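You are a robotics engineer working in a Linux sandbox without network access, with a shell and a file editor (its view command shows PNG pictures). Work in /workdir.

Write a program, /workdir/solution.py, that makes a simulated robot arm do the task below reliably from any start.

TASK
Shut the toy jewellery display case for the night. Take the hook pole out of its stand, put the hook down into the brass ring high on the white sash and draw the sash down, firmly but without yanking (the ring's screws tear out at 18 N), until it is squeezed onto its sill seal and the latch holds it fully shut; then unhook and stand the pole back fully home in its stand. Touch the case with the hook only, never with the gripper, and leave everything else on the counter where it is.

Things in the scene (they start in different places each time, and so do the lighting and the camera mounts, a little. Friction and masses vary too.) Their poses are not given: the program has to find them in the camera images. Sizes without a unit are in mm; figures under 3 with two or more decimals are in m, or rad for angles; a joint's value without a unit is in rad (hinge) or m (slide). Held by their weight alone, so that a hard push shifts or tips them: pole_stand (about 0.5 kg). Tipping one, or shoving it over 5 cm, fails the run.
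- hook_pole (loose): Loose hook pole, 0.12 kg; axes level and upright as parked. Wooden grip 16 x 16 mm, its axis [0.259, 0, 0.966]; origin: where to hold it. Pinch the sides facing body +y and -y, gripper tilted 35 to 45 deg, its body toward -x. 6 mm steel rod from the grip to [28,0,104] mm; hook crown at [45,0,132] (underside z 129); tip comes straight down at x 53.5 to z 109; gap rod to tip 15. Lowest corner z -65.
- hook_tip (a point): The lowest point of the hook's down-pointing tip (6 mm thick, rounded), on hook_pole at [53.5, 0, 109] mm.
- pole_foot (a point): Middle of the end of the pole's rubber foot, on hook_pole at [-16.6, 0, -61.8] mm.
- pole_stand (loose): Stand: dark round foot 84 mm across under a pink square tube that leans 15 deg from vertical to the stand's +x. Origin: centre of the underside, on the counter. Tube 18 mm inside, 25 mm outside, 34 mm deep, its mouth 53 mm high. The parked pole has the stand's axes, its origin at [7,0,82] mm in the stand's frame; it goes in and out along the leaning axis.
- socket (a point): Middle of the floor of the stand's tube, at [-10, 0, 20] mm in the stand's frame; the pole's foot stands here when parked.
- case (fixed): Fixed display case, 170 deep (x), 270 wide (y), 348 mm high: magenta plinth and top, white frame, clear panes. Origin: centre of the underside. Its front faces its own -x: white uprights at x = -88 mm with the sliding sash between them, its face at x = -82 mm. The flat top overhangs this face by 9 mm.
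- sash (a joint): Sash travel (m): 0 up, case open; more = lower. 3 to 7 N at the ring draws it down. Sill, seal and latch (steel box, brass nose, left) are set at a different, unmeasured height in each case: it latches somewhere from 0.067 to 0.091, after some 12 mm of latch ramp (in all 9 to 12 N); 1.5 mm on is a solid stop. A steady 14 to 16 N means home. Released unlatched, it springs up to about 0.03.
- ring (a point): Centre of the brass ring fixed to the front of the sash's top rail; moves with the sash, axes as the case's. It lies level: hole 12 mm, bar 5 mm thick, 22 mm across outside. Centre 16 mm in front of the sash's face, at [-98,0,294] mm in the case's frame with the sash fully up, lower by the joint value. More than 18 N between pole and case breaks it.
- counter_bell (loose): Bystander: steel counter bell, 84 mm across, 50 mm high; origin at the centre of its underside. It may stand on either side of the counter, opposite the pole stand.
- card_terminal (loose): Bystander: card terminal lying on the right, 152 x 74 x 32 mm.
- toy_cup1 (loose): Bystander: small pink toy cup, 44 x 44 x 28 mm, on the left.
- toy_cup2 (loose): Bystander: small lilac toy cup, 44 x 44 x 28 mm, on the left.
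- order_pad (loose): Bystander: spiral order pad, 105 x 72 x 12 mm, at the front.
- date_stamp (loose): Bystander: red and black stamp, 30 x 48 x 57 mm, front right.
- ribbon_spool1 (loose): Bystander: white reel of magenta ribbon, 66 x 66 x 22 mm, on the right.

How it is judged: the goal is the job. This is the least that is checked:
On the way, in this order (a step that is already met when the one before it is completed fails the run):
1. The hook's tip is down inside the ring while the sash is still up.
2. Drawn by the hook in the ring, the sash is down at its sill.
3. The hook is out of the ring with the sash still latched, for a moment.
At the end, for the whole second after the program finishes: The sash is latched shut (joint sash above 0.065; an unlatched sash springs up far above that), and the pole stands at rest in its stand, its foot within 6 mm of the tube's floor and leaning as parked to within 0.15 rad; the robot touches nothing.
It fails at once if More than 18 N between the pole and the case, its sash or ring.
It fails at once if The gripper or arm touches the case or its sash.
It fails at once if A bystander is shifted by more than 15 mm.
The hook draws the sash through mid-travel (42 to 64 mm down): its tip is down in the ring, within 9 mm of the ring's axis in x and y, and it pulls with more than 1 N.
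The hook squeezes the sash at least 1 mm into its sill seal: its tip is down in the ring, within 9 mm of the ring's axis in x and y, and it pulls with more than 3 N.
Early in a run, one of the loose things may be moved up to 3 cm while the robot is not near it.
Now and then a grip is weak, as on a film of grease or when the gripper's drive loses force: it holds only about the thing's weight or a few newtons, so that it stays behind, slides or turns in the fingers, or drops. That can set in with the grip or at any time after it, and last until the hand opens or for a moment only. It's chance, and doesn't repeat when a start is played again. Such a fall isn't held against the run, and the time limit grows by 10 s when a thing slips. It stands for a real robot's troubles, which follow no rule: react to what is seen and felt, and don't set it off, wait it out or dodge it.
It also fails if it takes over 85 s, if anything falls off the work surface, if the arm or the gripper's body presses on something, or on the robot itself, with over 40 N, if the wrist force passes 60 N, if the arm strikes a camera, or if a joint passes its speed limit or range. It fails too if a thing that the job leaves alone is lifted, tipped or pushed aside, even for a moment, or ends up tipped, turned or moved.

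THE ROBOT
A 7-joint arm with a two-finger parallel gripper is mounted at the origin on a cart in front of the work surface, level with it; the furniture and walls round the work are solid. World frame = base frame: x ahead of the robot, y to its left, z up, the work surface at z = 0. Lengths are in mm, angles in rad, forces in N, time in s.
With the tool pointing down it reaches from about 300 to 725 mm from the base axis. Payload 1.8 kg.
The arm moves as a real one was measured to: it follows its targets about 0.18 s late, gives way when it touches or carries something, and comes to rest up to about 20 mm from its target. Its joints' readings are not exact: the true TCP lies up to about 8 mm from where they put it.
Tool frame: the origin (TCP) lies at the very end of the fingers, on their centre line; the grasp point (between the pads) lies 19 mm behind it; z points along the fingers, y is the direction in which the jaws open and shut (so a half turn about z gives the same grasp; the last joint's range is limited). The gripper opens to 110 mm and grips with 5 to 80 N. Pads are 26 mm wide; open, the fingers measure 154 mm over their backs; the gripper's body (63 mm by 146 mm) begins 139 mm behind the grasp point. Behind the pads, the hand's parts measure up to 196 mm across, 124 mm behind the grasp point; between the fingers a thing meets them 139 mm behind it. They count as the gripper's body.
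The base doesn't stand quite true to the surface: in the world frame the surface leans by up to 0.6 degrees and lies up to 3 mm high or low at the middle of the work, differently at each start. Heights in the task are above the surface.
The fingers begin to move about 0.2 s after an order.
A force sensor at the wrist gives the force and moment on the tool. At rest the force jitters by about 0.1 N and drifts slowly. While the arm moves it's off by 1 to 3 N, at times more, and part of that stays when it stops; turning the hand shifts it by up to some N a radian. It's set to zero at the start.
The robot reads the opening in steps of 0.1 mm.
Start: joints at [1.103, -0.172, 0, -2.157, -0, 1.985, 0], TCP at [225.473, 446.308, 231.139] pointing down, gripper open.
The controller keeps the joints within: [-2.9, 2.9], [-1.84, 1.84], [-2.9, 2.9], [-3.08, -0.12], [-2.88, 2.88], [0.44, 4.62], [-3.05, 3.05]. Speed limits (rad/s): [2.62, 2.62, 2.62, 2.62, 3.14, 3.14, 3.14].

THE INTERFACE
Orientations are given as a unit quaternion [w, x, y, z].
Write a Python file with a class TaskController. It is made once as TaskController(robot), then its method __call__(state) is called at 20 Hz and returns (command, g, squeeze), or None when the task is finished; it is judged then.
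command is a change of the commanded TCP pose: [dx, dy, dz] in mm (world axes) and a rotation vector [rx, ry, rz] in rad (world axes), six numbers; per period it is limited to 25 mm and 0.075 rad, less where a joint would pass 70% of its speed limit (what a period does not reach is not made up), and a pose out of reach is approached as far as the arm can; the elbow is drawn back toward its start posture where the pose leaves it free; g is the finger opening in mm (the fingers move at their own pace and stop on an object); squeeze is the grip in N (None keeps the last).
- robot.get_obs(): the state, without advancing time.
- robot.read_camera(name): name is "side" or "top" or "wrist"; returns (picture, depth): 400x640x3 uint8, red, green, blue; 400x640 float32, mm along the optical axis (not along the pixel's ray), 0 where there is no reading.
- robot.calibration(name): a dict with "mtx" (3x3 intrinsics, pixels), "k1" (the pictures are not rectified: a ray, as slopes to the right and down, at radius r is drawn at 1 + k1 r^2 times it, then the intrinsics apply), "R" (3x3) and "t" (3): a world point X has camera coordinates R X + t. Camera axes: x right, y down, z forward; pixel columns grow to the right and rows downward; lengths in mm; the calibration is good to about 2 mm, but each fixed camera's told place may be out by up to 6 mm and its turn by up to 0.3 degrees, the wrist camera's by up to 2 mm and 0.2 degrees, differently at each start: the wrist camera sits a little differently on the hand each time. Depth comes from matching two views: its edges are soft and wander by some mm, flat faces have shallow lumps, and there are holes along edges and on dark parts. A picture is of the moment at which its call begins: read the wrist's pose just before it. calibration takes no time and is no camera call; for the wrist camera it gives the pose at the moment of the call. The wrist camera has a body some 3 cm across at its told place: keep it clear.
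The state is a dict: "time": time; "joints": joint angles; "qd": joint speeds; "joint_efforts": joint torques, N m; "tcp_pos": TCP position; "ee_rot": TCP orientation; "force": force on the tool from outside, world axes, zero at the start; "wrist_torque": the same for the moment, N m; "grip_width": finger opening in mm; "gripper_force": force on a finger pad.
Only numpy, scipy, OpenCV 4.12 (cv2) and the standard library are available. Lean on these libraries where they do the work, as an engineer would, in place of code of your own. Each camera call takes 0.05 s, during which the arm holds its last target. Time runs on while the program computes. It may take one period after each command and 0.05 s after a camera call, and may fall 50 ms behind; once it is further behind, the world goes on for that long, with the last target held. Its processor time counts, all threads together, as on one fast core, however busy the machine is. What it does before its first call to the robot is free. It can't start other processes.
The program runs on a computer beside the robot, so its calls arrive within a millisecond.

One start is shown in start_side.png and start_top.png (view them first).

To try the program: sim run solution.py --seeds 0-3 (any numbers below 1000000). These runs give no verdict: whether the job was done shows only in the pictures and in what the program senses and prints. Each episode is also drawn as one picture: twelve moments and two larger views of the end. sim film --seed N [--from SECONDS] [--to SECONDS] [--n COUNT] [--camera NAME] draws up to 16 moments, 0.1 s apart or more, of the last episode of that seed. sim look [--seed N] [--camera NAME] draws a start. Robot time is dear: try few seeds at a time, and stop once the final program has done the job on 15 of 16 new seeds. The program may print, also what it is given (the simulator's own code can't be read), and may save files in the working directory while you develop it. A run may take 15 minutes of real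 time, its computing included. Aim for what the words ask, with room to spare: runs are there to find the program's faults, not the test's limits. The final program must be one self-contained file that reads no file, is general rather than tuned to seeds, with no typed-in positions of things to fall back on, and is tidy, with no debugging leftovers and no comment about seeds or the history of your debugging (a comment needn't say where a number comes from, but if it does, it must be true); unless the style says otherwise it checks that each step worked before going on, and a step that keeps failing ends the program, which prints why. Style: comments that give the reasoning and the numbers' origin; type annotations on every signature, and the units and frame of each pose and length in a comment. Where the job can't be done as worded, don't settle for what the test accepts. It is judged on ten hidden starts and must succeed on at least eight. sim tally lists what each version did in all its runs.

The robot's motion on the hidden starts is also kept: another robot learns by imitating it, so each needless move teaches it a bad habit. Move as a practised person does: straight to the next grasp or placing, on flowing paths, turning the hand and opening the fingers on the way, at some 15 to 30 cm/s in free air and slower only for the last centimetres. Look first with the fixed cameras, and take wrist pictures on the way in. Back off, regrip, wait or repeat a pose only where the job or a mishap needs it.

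View /workdir/start_side.png

View /workdir/start_top.png

```bash
cd /workdir; ls -la; sim --help; sim run --help; sim look --help; sim film --help; nproc; python3 -c "import cv2,scipy,numpy;print(cv2.__version__,scipy.__version__,numpy.__version__)"; python3 -c "import matplotlib"
```

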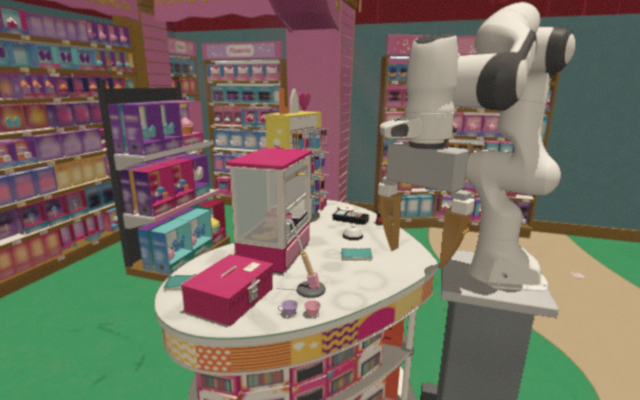

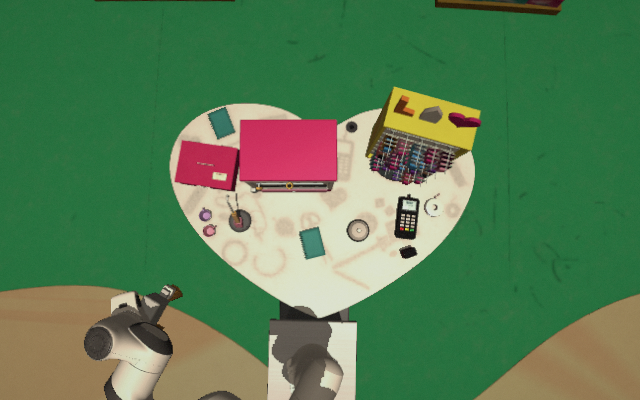

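```text
total 740
drwxr-xr-x  3 agent agent   4096 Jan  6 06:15 .
drwxr-xr-x 23 root  root    4096 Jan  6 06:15 ..
drwxr-xr-x  2 agent agent   4096 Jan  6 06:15 pics
-rw-r--r--  1 agent agent 388392 Jan  1  1970 start_side.png
-rw-r--r--  1 agent agent 354413 Jan  1  1970 start_top.png
usage: sim [-h] {run,look,film,tally} ...

positional arguments:
  {run,look,film,tally}

options:
  -h, --help            show this help message and exit
usage: sim run [-h] [--seeds SEEDS] [--film] program

positional arguments:
  program

options:
  -h, --help     show this help message and exit
  --seeds SEEDS
  --film
usage: sim look [-h] [--seed SEED] [--camera CAMERA]

options:
  -h, --help       show this help message and exit
  --seed SEED
  --camera CAMERA
usage: sim film [-h] [--seed SEED] [--from START] [--to STOP] [--n N]
                [--camera CAMERA]

options:
  -h, --help       show this help message and exit
  --seed SEED
  --from START
  --to STOP
  --n N
  --camera CAMERA
4
4.12.0 1.16.1 2.3.5
Traceback (most recent call last):
  File "<string>", line 1, in <module>
    import matplotlib
ModuleNotFoundError: No module named 'matplotlib'
```

```bash
cd /workdir; for s in 1 2 3; do sim look --seed $s --camera top; done; sim look --seed 1 --camera wrist; ls pics; sim tally
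cat > grab.py <<'E'
import numpy as np, pickle, time
class TaskController:
    def __init__(s, robot):
        s.r=robot
    def __call__(s, st):
        d={'st':st}
        for n in ('top','side','wrist'):
            d[n]=(s.r.read_camera(n), s.r.calibration(n))
        print(st); print({n:d[n][1] for n in ('top','side','wrist')})
        pickle.dump(d,open('/workdir/data/g_%d.pkl'%int(time.time()*1000),'wb'))
        return None
E
mkdir -p data; sim run grab.py --seeds 0-0; ls data
```

```text
picture: /workdir/pics/look_1.png
picture: /workdir/pics/look_2.png
picture: /workdir/pics/look_3.png
picture: /workdir/pics/look_4.png
look_1.png
look_2.png
look_3.png
look_4.png
no runs yet
seed 0: ran (1.45 s)
  peaks (forces smoothed over 0.04 s; joint_speed as a share of its limit): {'wrist_N': 0.04, 'joint_speed': 0.0}
  printed:
    {'time': 0.0, 'joints': array([ 1.10299329e+00, -1.67602328e-01,  1.27645142e-05, -2.15702531e+00,
            9.36391406e-08,  1.98506487e+00,  1.23366065e-05]), 'qd': array([-7.60301124e-04, -2.42377117e-04, -9.81201318e-05,  2.01481520e-04,
            6.04748731e-04,  7.06180697e-04,  4.56814224e-06]), 'joint_efforts': array([ -0.08496803, -27.97613943,  -0.23745911,  25.50103759,
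             0.74400252,   2.73510076,   0.05552571]), 'tcp_pos': array([225.22695974, 445.82640037, 228.93204713]), 'ee_rot': array([ 0.00114264,  0.85173921,  0.52396141, -0.00185544]), 'force': array([0., 0., 0.]), 'wrist_torque': array([-0.00158176, -0.00102314, -0.00237922]), 'gripper_force': 0.0, 'grip_width': 110.55}
    {'top': {'mtx': array([[405.94528825,   0.        , 321.73852721],
           [  0.        , 405.94528825, 199.72234472],
           [  0.        ,   0.        ,   1.        ]]), 'k1': -0.06222196293656253, 'R': array([[ 0.00266937, -0.99998922, -0.00380039],
           [-0.99552271, -0.00229833, -0.09449471],
           [ 0.09448496,  0.00403562, -0.99551811]]), 't': array([-7.81770852e-01,  6.03296565e+02,  1.44437782e+03])}, 'side': {'mtx': array([[377.46173974,   0.        , 315.63017607],
           [  0.        , 377.46173974, 200.41245242],
           [  0.        ,   0.        ,   1.        ]]), 'k1': -0.00695470458256339, 'R': array([[-0.94967721, -0.31284175, -0.01559603],
           [-0.07676165,  0.28071626, -0.95671628],
           [ 0.30367886, -0.90737447, -0.29060408]]), 't': array([ 535.08135126,  227.62264891, 1190.51457134])}, 'wrist': {'mtx': array([[292.15412819,   0.        , 317.79897544],
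           [  0.        , 292.15412819, 198.71175536],
           [  0.        ,   0.        ,   1.        ]]), 'k1': 0.008265602021306448, 'R': array([[ 0.89247938, -0.45108599,  0.00141069],
           [-0.43687892, -0.86358331,  0.25171546],
           [-0.11232707, -0.22526716, -0.96780026]]), 't': array([  7.70210781, 451.68935892, 582.62800566])}}
1 run
g_1799216190541.pkl
```

```bash
cd /workdir; python3 -c "
import cv2,numpy as np
im=[cv2.imread('pics/look_%d.png'%i) for i in (1,2,3,4)]
print([i.shape for i in im])
cv2.imwrite('v.png',np.vstack([np.hstack(im[:2]),np.hstack(im[2:])]))
import pickle,glob
d=pickle.load(open(glob.glob('data/g_*')[0],'rb'))
from scipy.spatial.transform import Rotation as Ro
st=d['st'];q=st['ee_rot'];R=Ro.from_quat(q,scalar_first=True).as_matrix()
c=d['wrist'][1];p=-c['R'].T@c['t'];print(R.T@(p-st['tcp_pos']), R.T@c['R'].T)
for n in ('top','side'):
  c=d[n][1];print(-c['R'].T@c['t'])
o=[]
for n in ('top','side','wrist'):
  (rgb,dep),c=d[n]
  dd=cv2.applyColorMap(np.clip(dep/2000*255*3%255,0,255).astype('u1'),cv2.COLORMAP_TURBO);dd[dep==0]=0
  o.append(np.hstack([rgb[...,::-1],dd]))
cv2.imwrite('v2.png',np.vstack(o))
"
```

View /workdir/v.png

View /workdir/v2.png

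```text
[(400, 640, 3), (400, 640, 3), (400, 640, 3), (400, 640, 3)]
[  83.3505913    -8.22592987 -221.59279639] [[-1.85601521e-04 -9.68888949e-01 -2.47495798e-01]
 [ 9.99998992e-01 -5.28251026e-04  1.31806378e-03]
 [-1.40779734e-03 -2.47495304e-01  9.68888070e-01]]
[ 464.12553964   -5.22414417 1494.90963635]
[ 164.09314945 1183.74093333  572.08382988]
```

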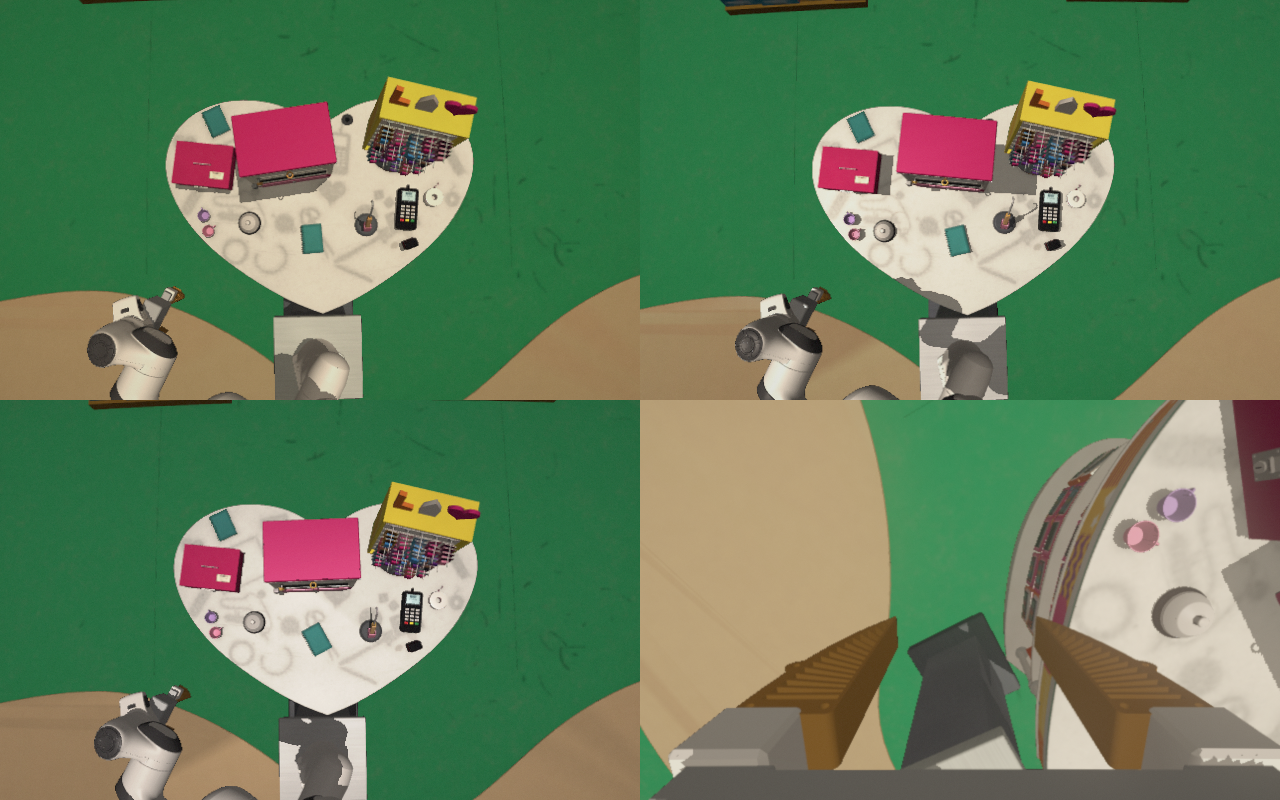

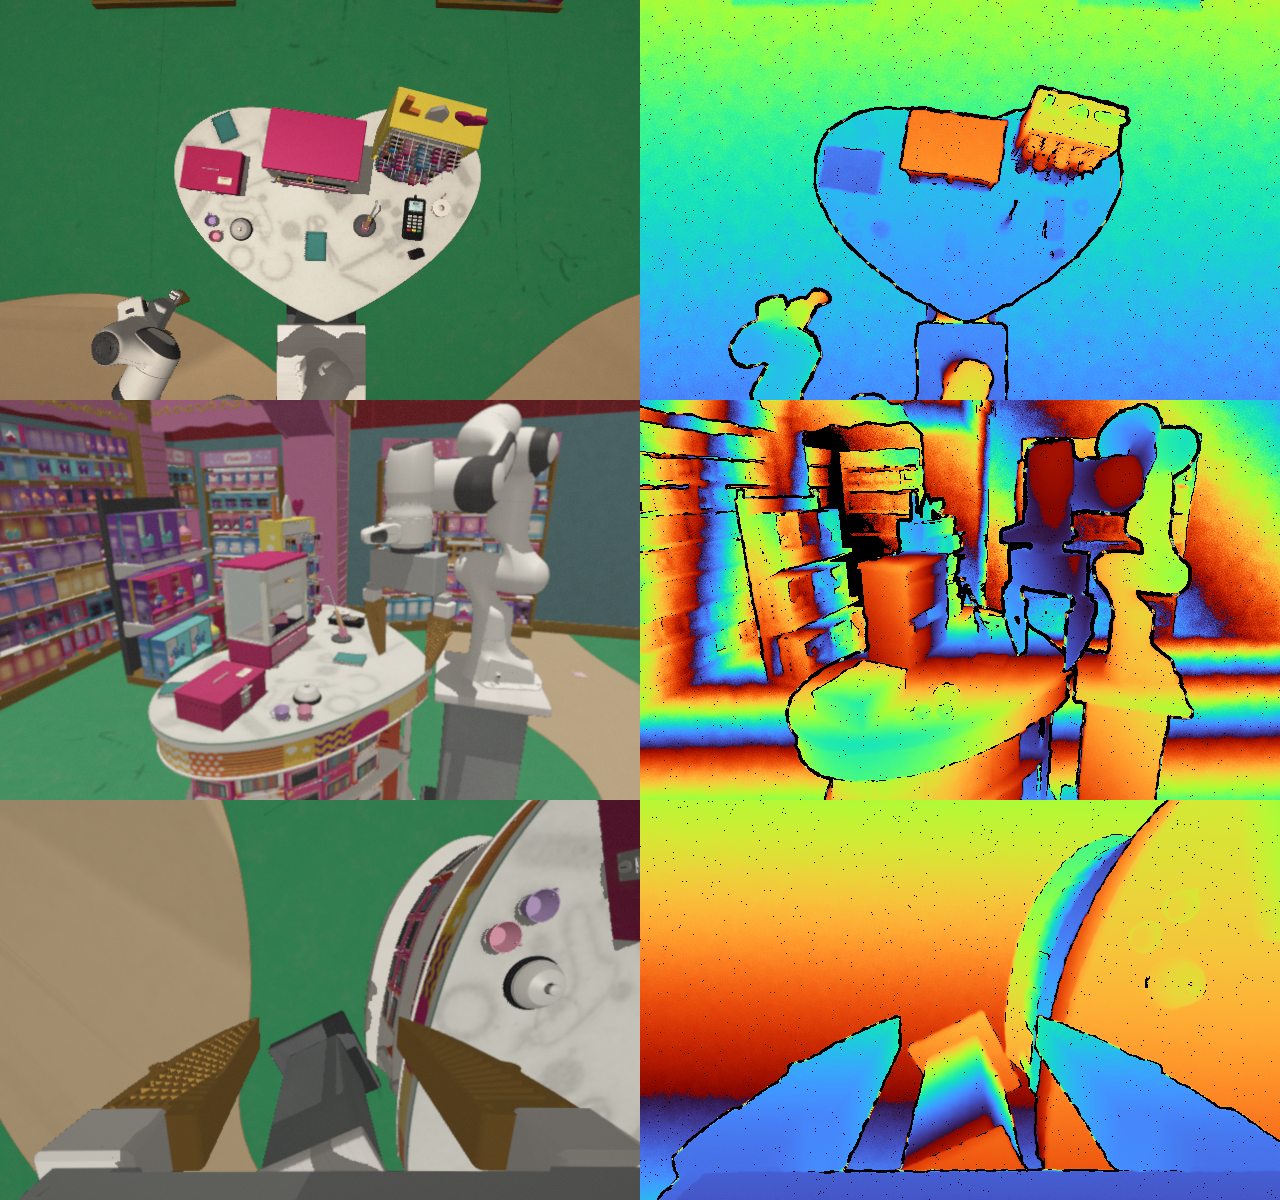

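```bash
cd /workdir; cat > t1.py <<'E'
import cv2,numpy as np,pickle,glob
d=pickle.load(open(glob.glob('data/g_*')[0],'rb'))
(rgb,dep),c=d['top']
def cloud(dep,c):
    v,u=np.mgrid[:400,:640]
    p=cv2.undistortPoints(np.stack([u,v],-1).reshape(-1,1,2).astype('f8'),c['mtx'],np.array([c['k1'],0,0,0])).reshape(400,640,2)
    X=np.dstack([p,np.ones((400,640))])*dep[...,None]
    return (X-c['t'])@c['R']
X=cloud(dep,c)
z=lambda im:cv2.resize(im,None,fx=5,fy=5,interpolation=cv2.INTER_NEAREST)
h=cv2.applyColorMap(np.clip((X[...,2]+10)/200*255,0,255).astype('u1'),cv2.COLORMAP_TURBO);h[dep==0]=0
a=z(rgb[150:260,270:400,::-1]);b=z(h[150:260,270:400])
(rgb2,dep2),c2=d['side']
X2=cloud(dep2,c2)
h2=cv2.applyColorMap(np.clip((X2[...,2]+10)/200*255,0,255).astype('u1'),cv2.COLORMAP_TURBO);h2[dep2==0]=0
cv2.imwrite('v.png',np.vstack([np.hstack([a,b]),np.hstack([z(rgb2[150:260,250:380,::-1]),z(h2[150:260,250:380])])]))
print(X[226,365],X[140,315],X[180,310],X[280,330],X[200,250])
hsv=cv2.cvtColor(rgb,cv2.COLOR_RGB2HSV)
print(hsv[140,315]);print(hsv[226,352:380]);print(X[226,352:380,2].round())
E
python3 t1.py
```

View /workdir/v.png

```text
[ 507.43743973 -152.31897125   60.89248795] [745.40992369  19.27152902 349.79037201] [651.53625782  38.18094784 194.41295382] [313.11890039 -29.92945256   5.18291391] [603.81826032 265.83499803   5.76808725]
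[170 189 198]
[[ 21  28 221]
 [ 18  24 126]
 [ 15   7  73]
 [ 12  15  85]
 [  0   8  90]
 [ 15  11  91]
 [ 15  11  89]
 [ 15   6  88]
 [  0  25  90]
 [175  84 100]
 [175  87 193]
 [  7 100 151]
 [ 14 122 138]
 [ 14 121 141]
 [ 14 122 136]
 [ 14 118 138]
 [  1  95 116]
 [177  73  73]
 [ 15  19  80]
 [ 12  15  85]
 [ 30   6  85]
 [ 20   9  82]
 [ 40  11  72]
 [ 30  11  70]
 [ 21  29 174]
 [ 20  31 189]
 [ 20  30 188]
 [ 19  30 187]]
[12. 14. 17. 14. 19. 23. 25. 31. 43. 59. 62. 56. 65. 61. 60. 53. 38. 24.
 23. 26. 10. 20.  8.  6.  8.  4.  1.  4.]
```

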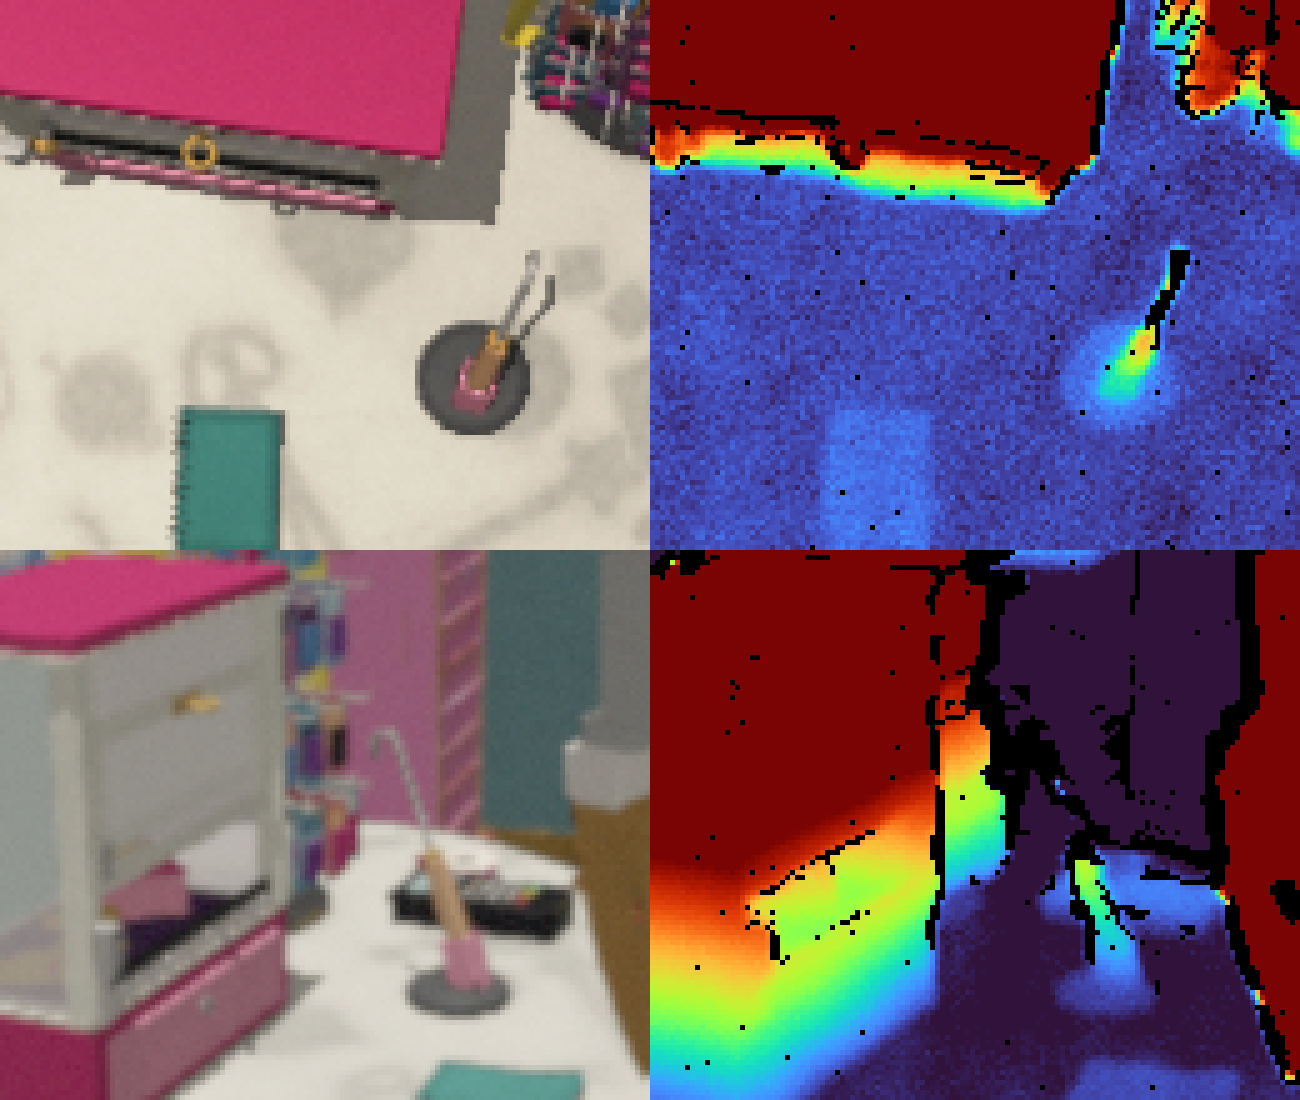

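```bash
cd /workdir; cat > explore.py <<'E'
import numpy as np, pickle, time, cv2
from scipy.spatial.transform import Rotation as Ro
def proj(c,X):
    P=np.atleast_2d(X)@c['R'].T+c['t']; s=P[:,:2]/P[:,2:]
    s=s*(1+c['k1']*(s**2).sum(1,keepdims=True))
    return s*c['mtx'][0,0]+c['mtx'][:2,2]
def ortho(rgb,c,z,x0,x1,y0,y1,res):
    x,y=np.meshgrid(np.arange(x0,x1,res),np.arange(y0,y1,res),indexing='ij')
    uv=proj(c,np.stack([x.ravel(),y.ravel(),np.full(x.size,z)],1)).astype('f4').reshape(*x.shape,2)
    return cv2.remap(rgb,uv,None,cv2.INTER_LINEAR),x,y
def find(rgb,dep,c):
    im,x,y=ortho(rgb,c,348,400,1000,-350,350,2)
    h=cv2.cvtColor(im,cv2.COLOR_RGB2HSV)
    m=((h[...,0]>160)&(h[...,1]>120)&(h[...,2]>80)).astype('u1')
    m=cv2.morphologyEx(m,cv2.MORPH_OPEN,np.ones((9,9)))
    dz,_,_=ortho(dep,c,348,400,1000,-350,350,2); m&=(dz<1250).astype('u1')
    n,l,s,_=cv2.connectedComponentsWithStats(m);k=1+s[1:,4].argmax()
    (cx,cy),(w,hh),a=cv2.minAreaRect(np.stack([x[l==k],y[l==k]],1).astype('f4'))
    yaw=np.radians((a+45)%90-45)
    print('case',cx,cy,w,hh,np.degrees(yaw))
    im,x,y=ortho(rgb,c,8,300,700,-350,350,2)
    h=cv2.cvtColor(im,cv2.COLOR_RGB2HSV).astype('f4')
    r=2*np.hypot(*np.mgrid[-27:28,-27:28])
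    k=lambda m:(m/m.sum()).astype('f4')
    sc=cv2.filter2D(h[...,2],-1,k((r>44)&(r<52))-k((r>28)&(r<40)))+cv2.filter2D(h[...,1],-1,k(r<14)-k((r>28)&(r<40)))
    i=np.unravel_index(sc.argmax(),sc.shape);st=np.array([x[i],y[i],0.])
    im,x,y=ortho(rgb,c,100,st[0]-50,st[0]+50,st[1]-50,st[1]+50,1)
    h=cv2.cvtColor(im,cv2.COLOR_RGB2HSV)
    m=(h[...,0]>8)&(h[...,0]<22)&(h[...,1]>90)
    sy=np.arctan2(y[m].mean()-st[1],x[m].mean()-st[0])
    print('stand',st,sc.max(),np.degrees(sy))
    return np.array([cx,cy,0]),yaw,st,sy
def toolR(yaw,tilt): return Ro.from_euler('z',yaw)*Ro.from_euler('y',-tilt)*Ro.from_euler('x',np.pi)
class TaskController:
    def __init__(s, robot):
        s.r=robot; s.g=s.run(); s.log=[]; s.pics=[]; s.w=110
    def pic(s,n,tag=''):
        st=s.r.get_obs(); c=s.r.calibration(n); im=s.r.read_camera(n); s.pics.append((n,tag,st,c,*im)); return *im,c
    def __call__(s, st):
        s.st=st
        try: p,R=next(s.g)
        except StopIteration:
            pickle.dump((s.log,s.pics),open('/workdir/data/e_%d.pkl'%int(time.time()),'wb')); return None
        d=np.r_[p-s.p,(R*s.R.inv()).as_rotvec()]; s.p,s.R=p,R
        s.log.append((st,p,R.as_quat(scalar_first=True)))
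        return d,s.w,80
    def move(s,p,R,T,hold=0,pics=0):
        p0,R0=s.p,s.R; rv=(R*R0.inv()).as_rotvec(); n=int(T*20)
        for i in range(1,n+1):
            u=i/n;u=u**3*(10-15*u+6*u*u)
            if pics and i%pics==0: s.pic('wrist','mov')
            yield p0+u*(p-p0),Ro.from_rotvec(rv*u)*R0
        for i in range(int(hold*20)): yield p,R
        if hold: print(round(s.st['time'],2),'err',(s.st['tcp_pos']-p).round(1),np.degrees((Ro.from_quat(s.st['ee_rot'],scalar_first=True)*R.inv()).as_rotvec()).round(2),s.st['force'].round(2))
    def run(s):
        s.p=np.array([225.473, 446.308, 231.139]); s.R=Ro.from_quat(s.st['ee_rot'],scalar_first=True)
        cs,cy,sp,sy=find(*s.pic('top')); s.pic('side')
        R=toolR(sy,np.radians(40)); o=sp+Ro.from_euler('z',sy).apply([7,0,82]); z=R.apply([0,0,1])
        s.w=60
        yield from s.move(o-130*z,R,2.5,1,12); s.pic('wrist','far')
        yield from s.move(o-40*z,R,1,1); s.pic('wrist','near')
        for d in (1,1,1,1,-1,-1,-1,-1):
            yield from s.move(s.p+[0,2*d,0],R,.1,.5)
        s.pic('wrist','near2')
        yield from s.move(o-130*z+[0,0,30],R,1)
        R=toolR(cy,np.radians(40)); z=R.apply([0,0,1]); ring=cs+Ro.from_euler('z',cy).apply([-98-53.5,0,294-109+15])+19*z
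        s.w=16
        yield from s.move(ring+[-60,0,0],R,1.5,1); s.pic('wrist','ringfar')
        yield from s.move(ring+[-5,0,0],R,1,1); s.pic('wrist','ring')
        yield from s.move(s.p+[0,0,-110],R,3,1); s.pic('wrist','low')
        yield from s.move(s.p+[0,0,30],R,1,1)
E
python3 -c "
import pickle,glob,explore
d=pickle.load(open(glob.glob('data/g_*')[0],'rb'))
explore.find(*d['top'][0],d['top'][1])"
```

```text
case 734.97314453125 21.81878662109375 281.1535949707031 181.7936248779297 -8.426971435546875
stand [ 512. -156.    0.] 193.15598 -4.372096459222212
```

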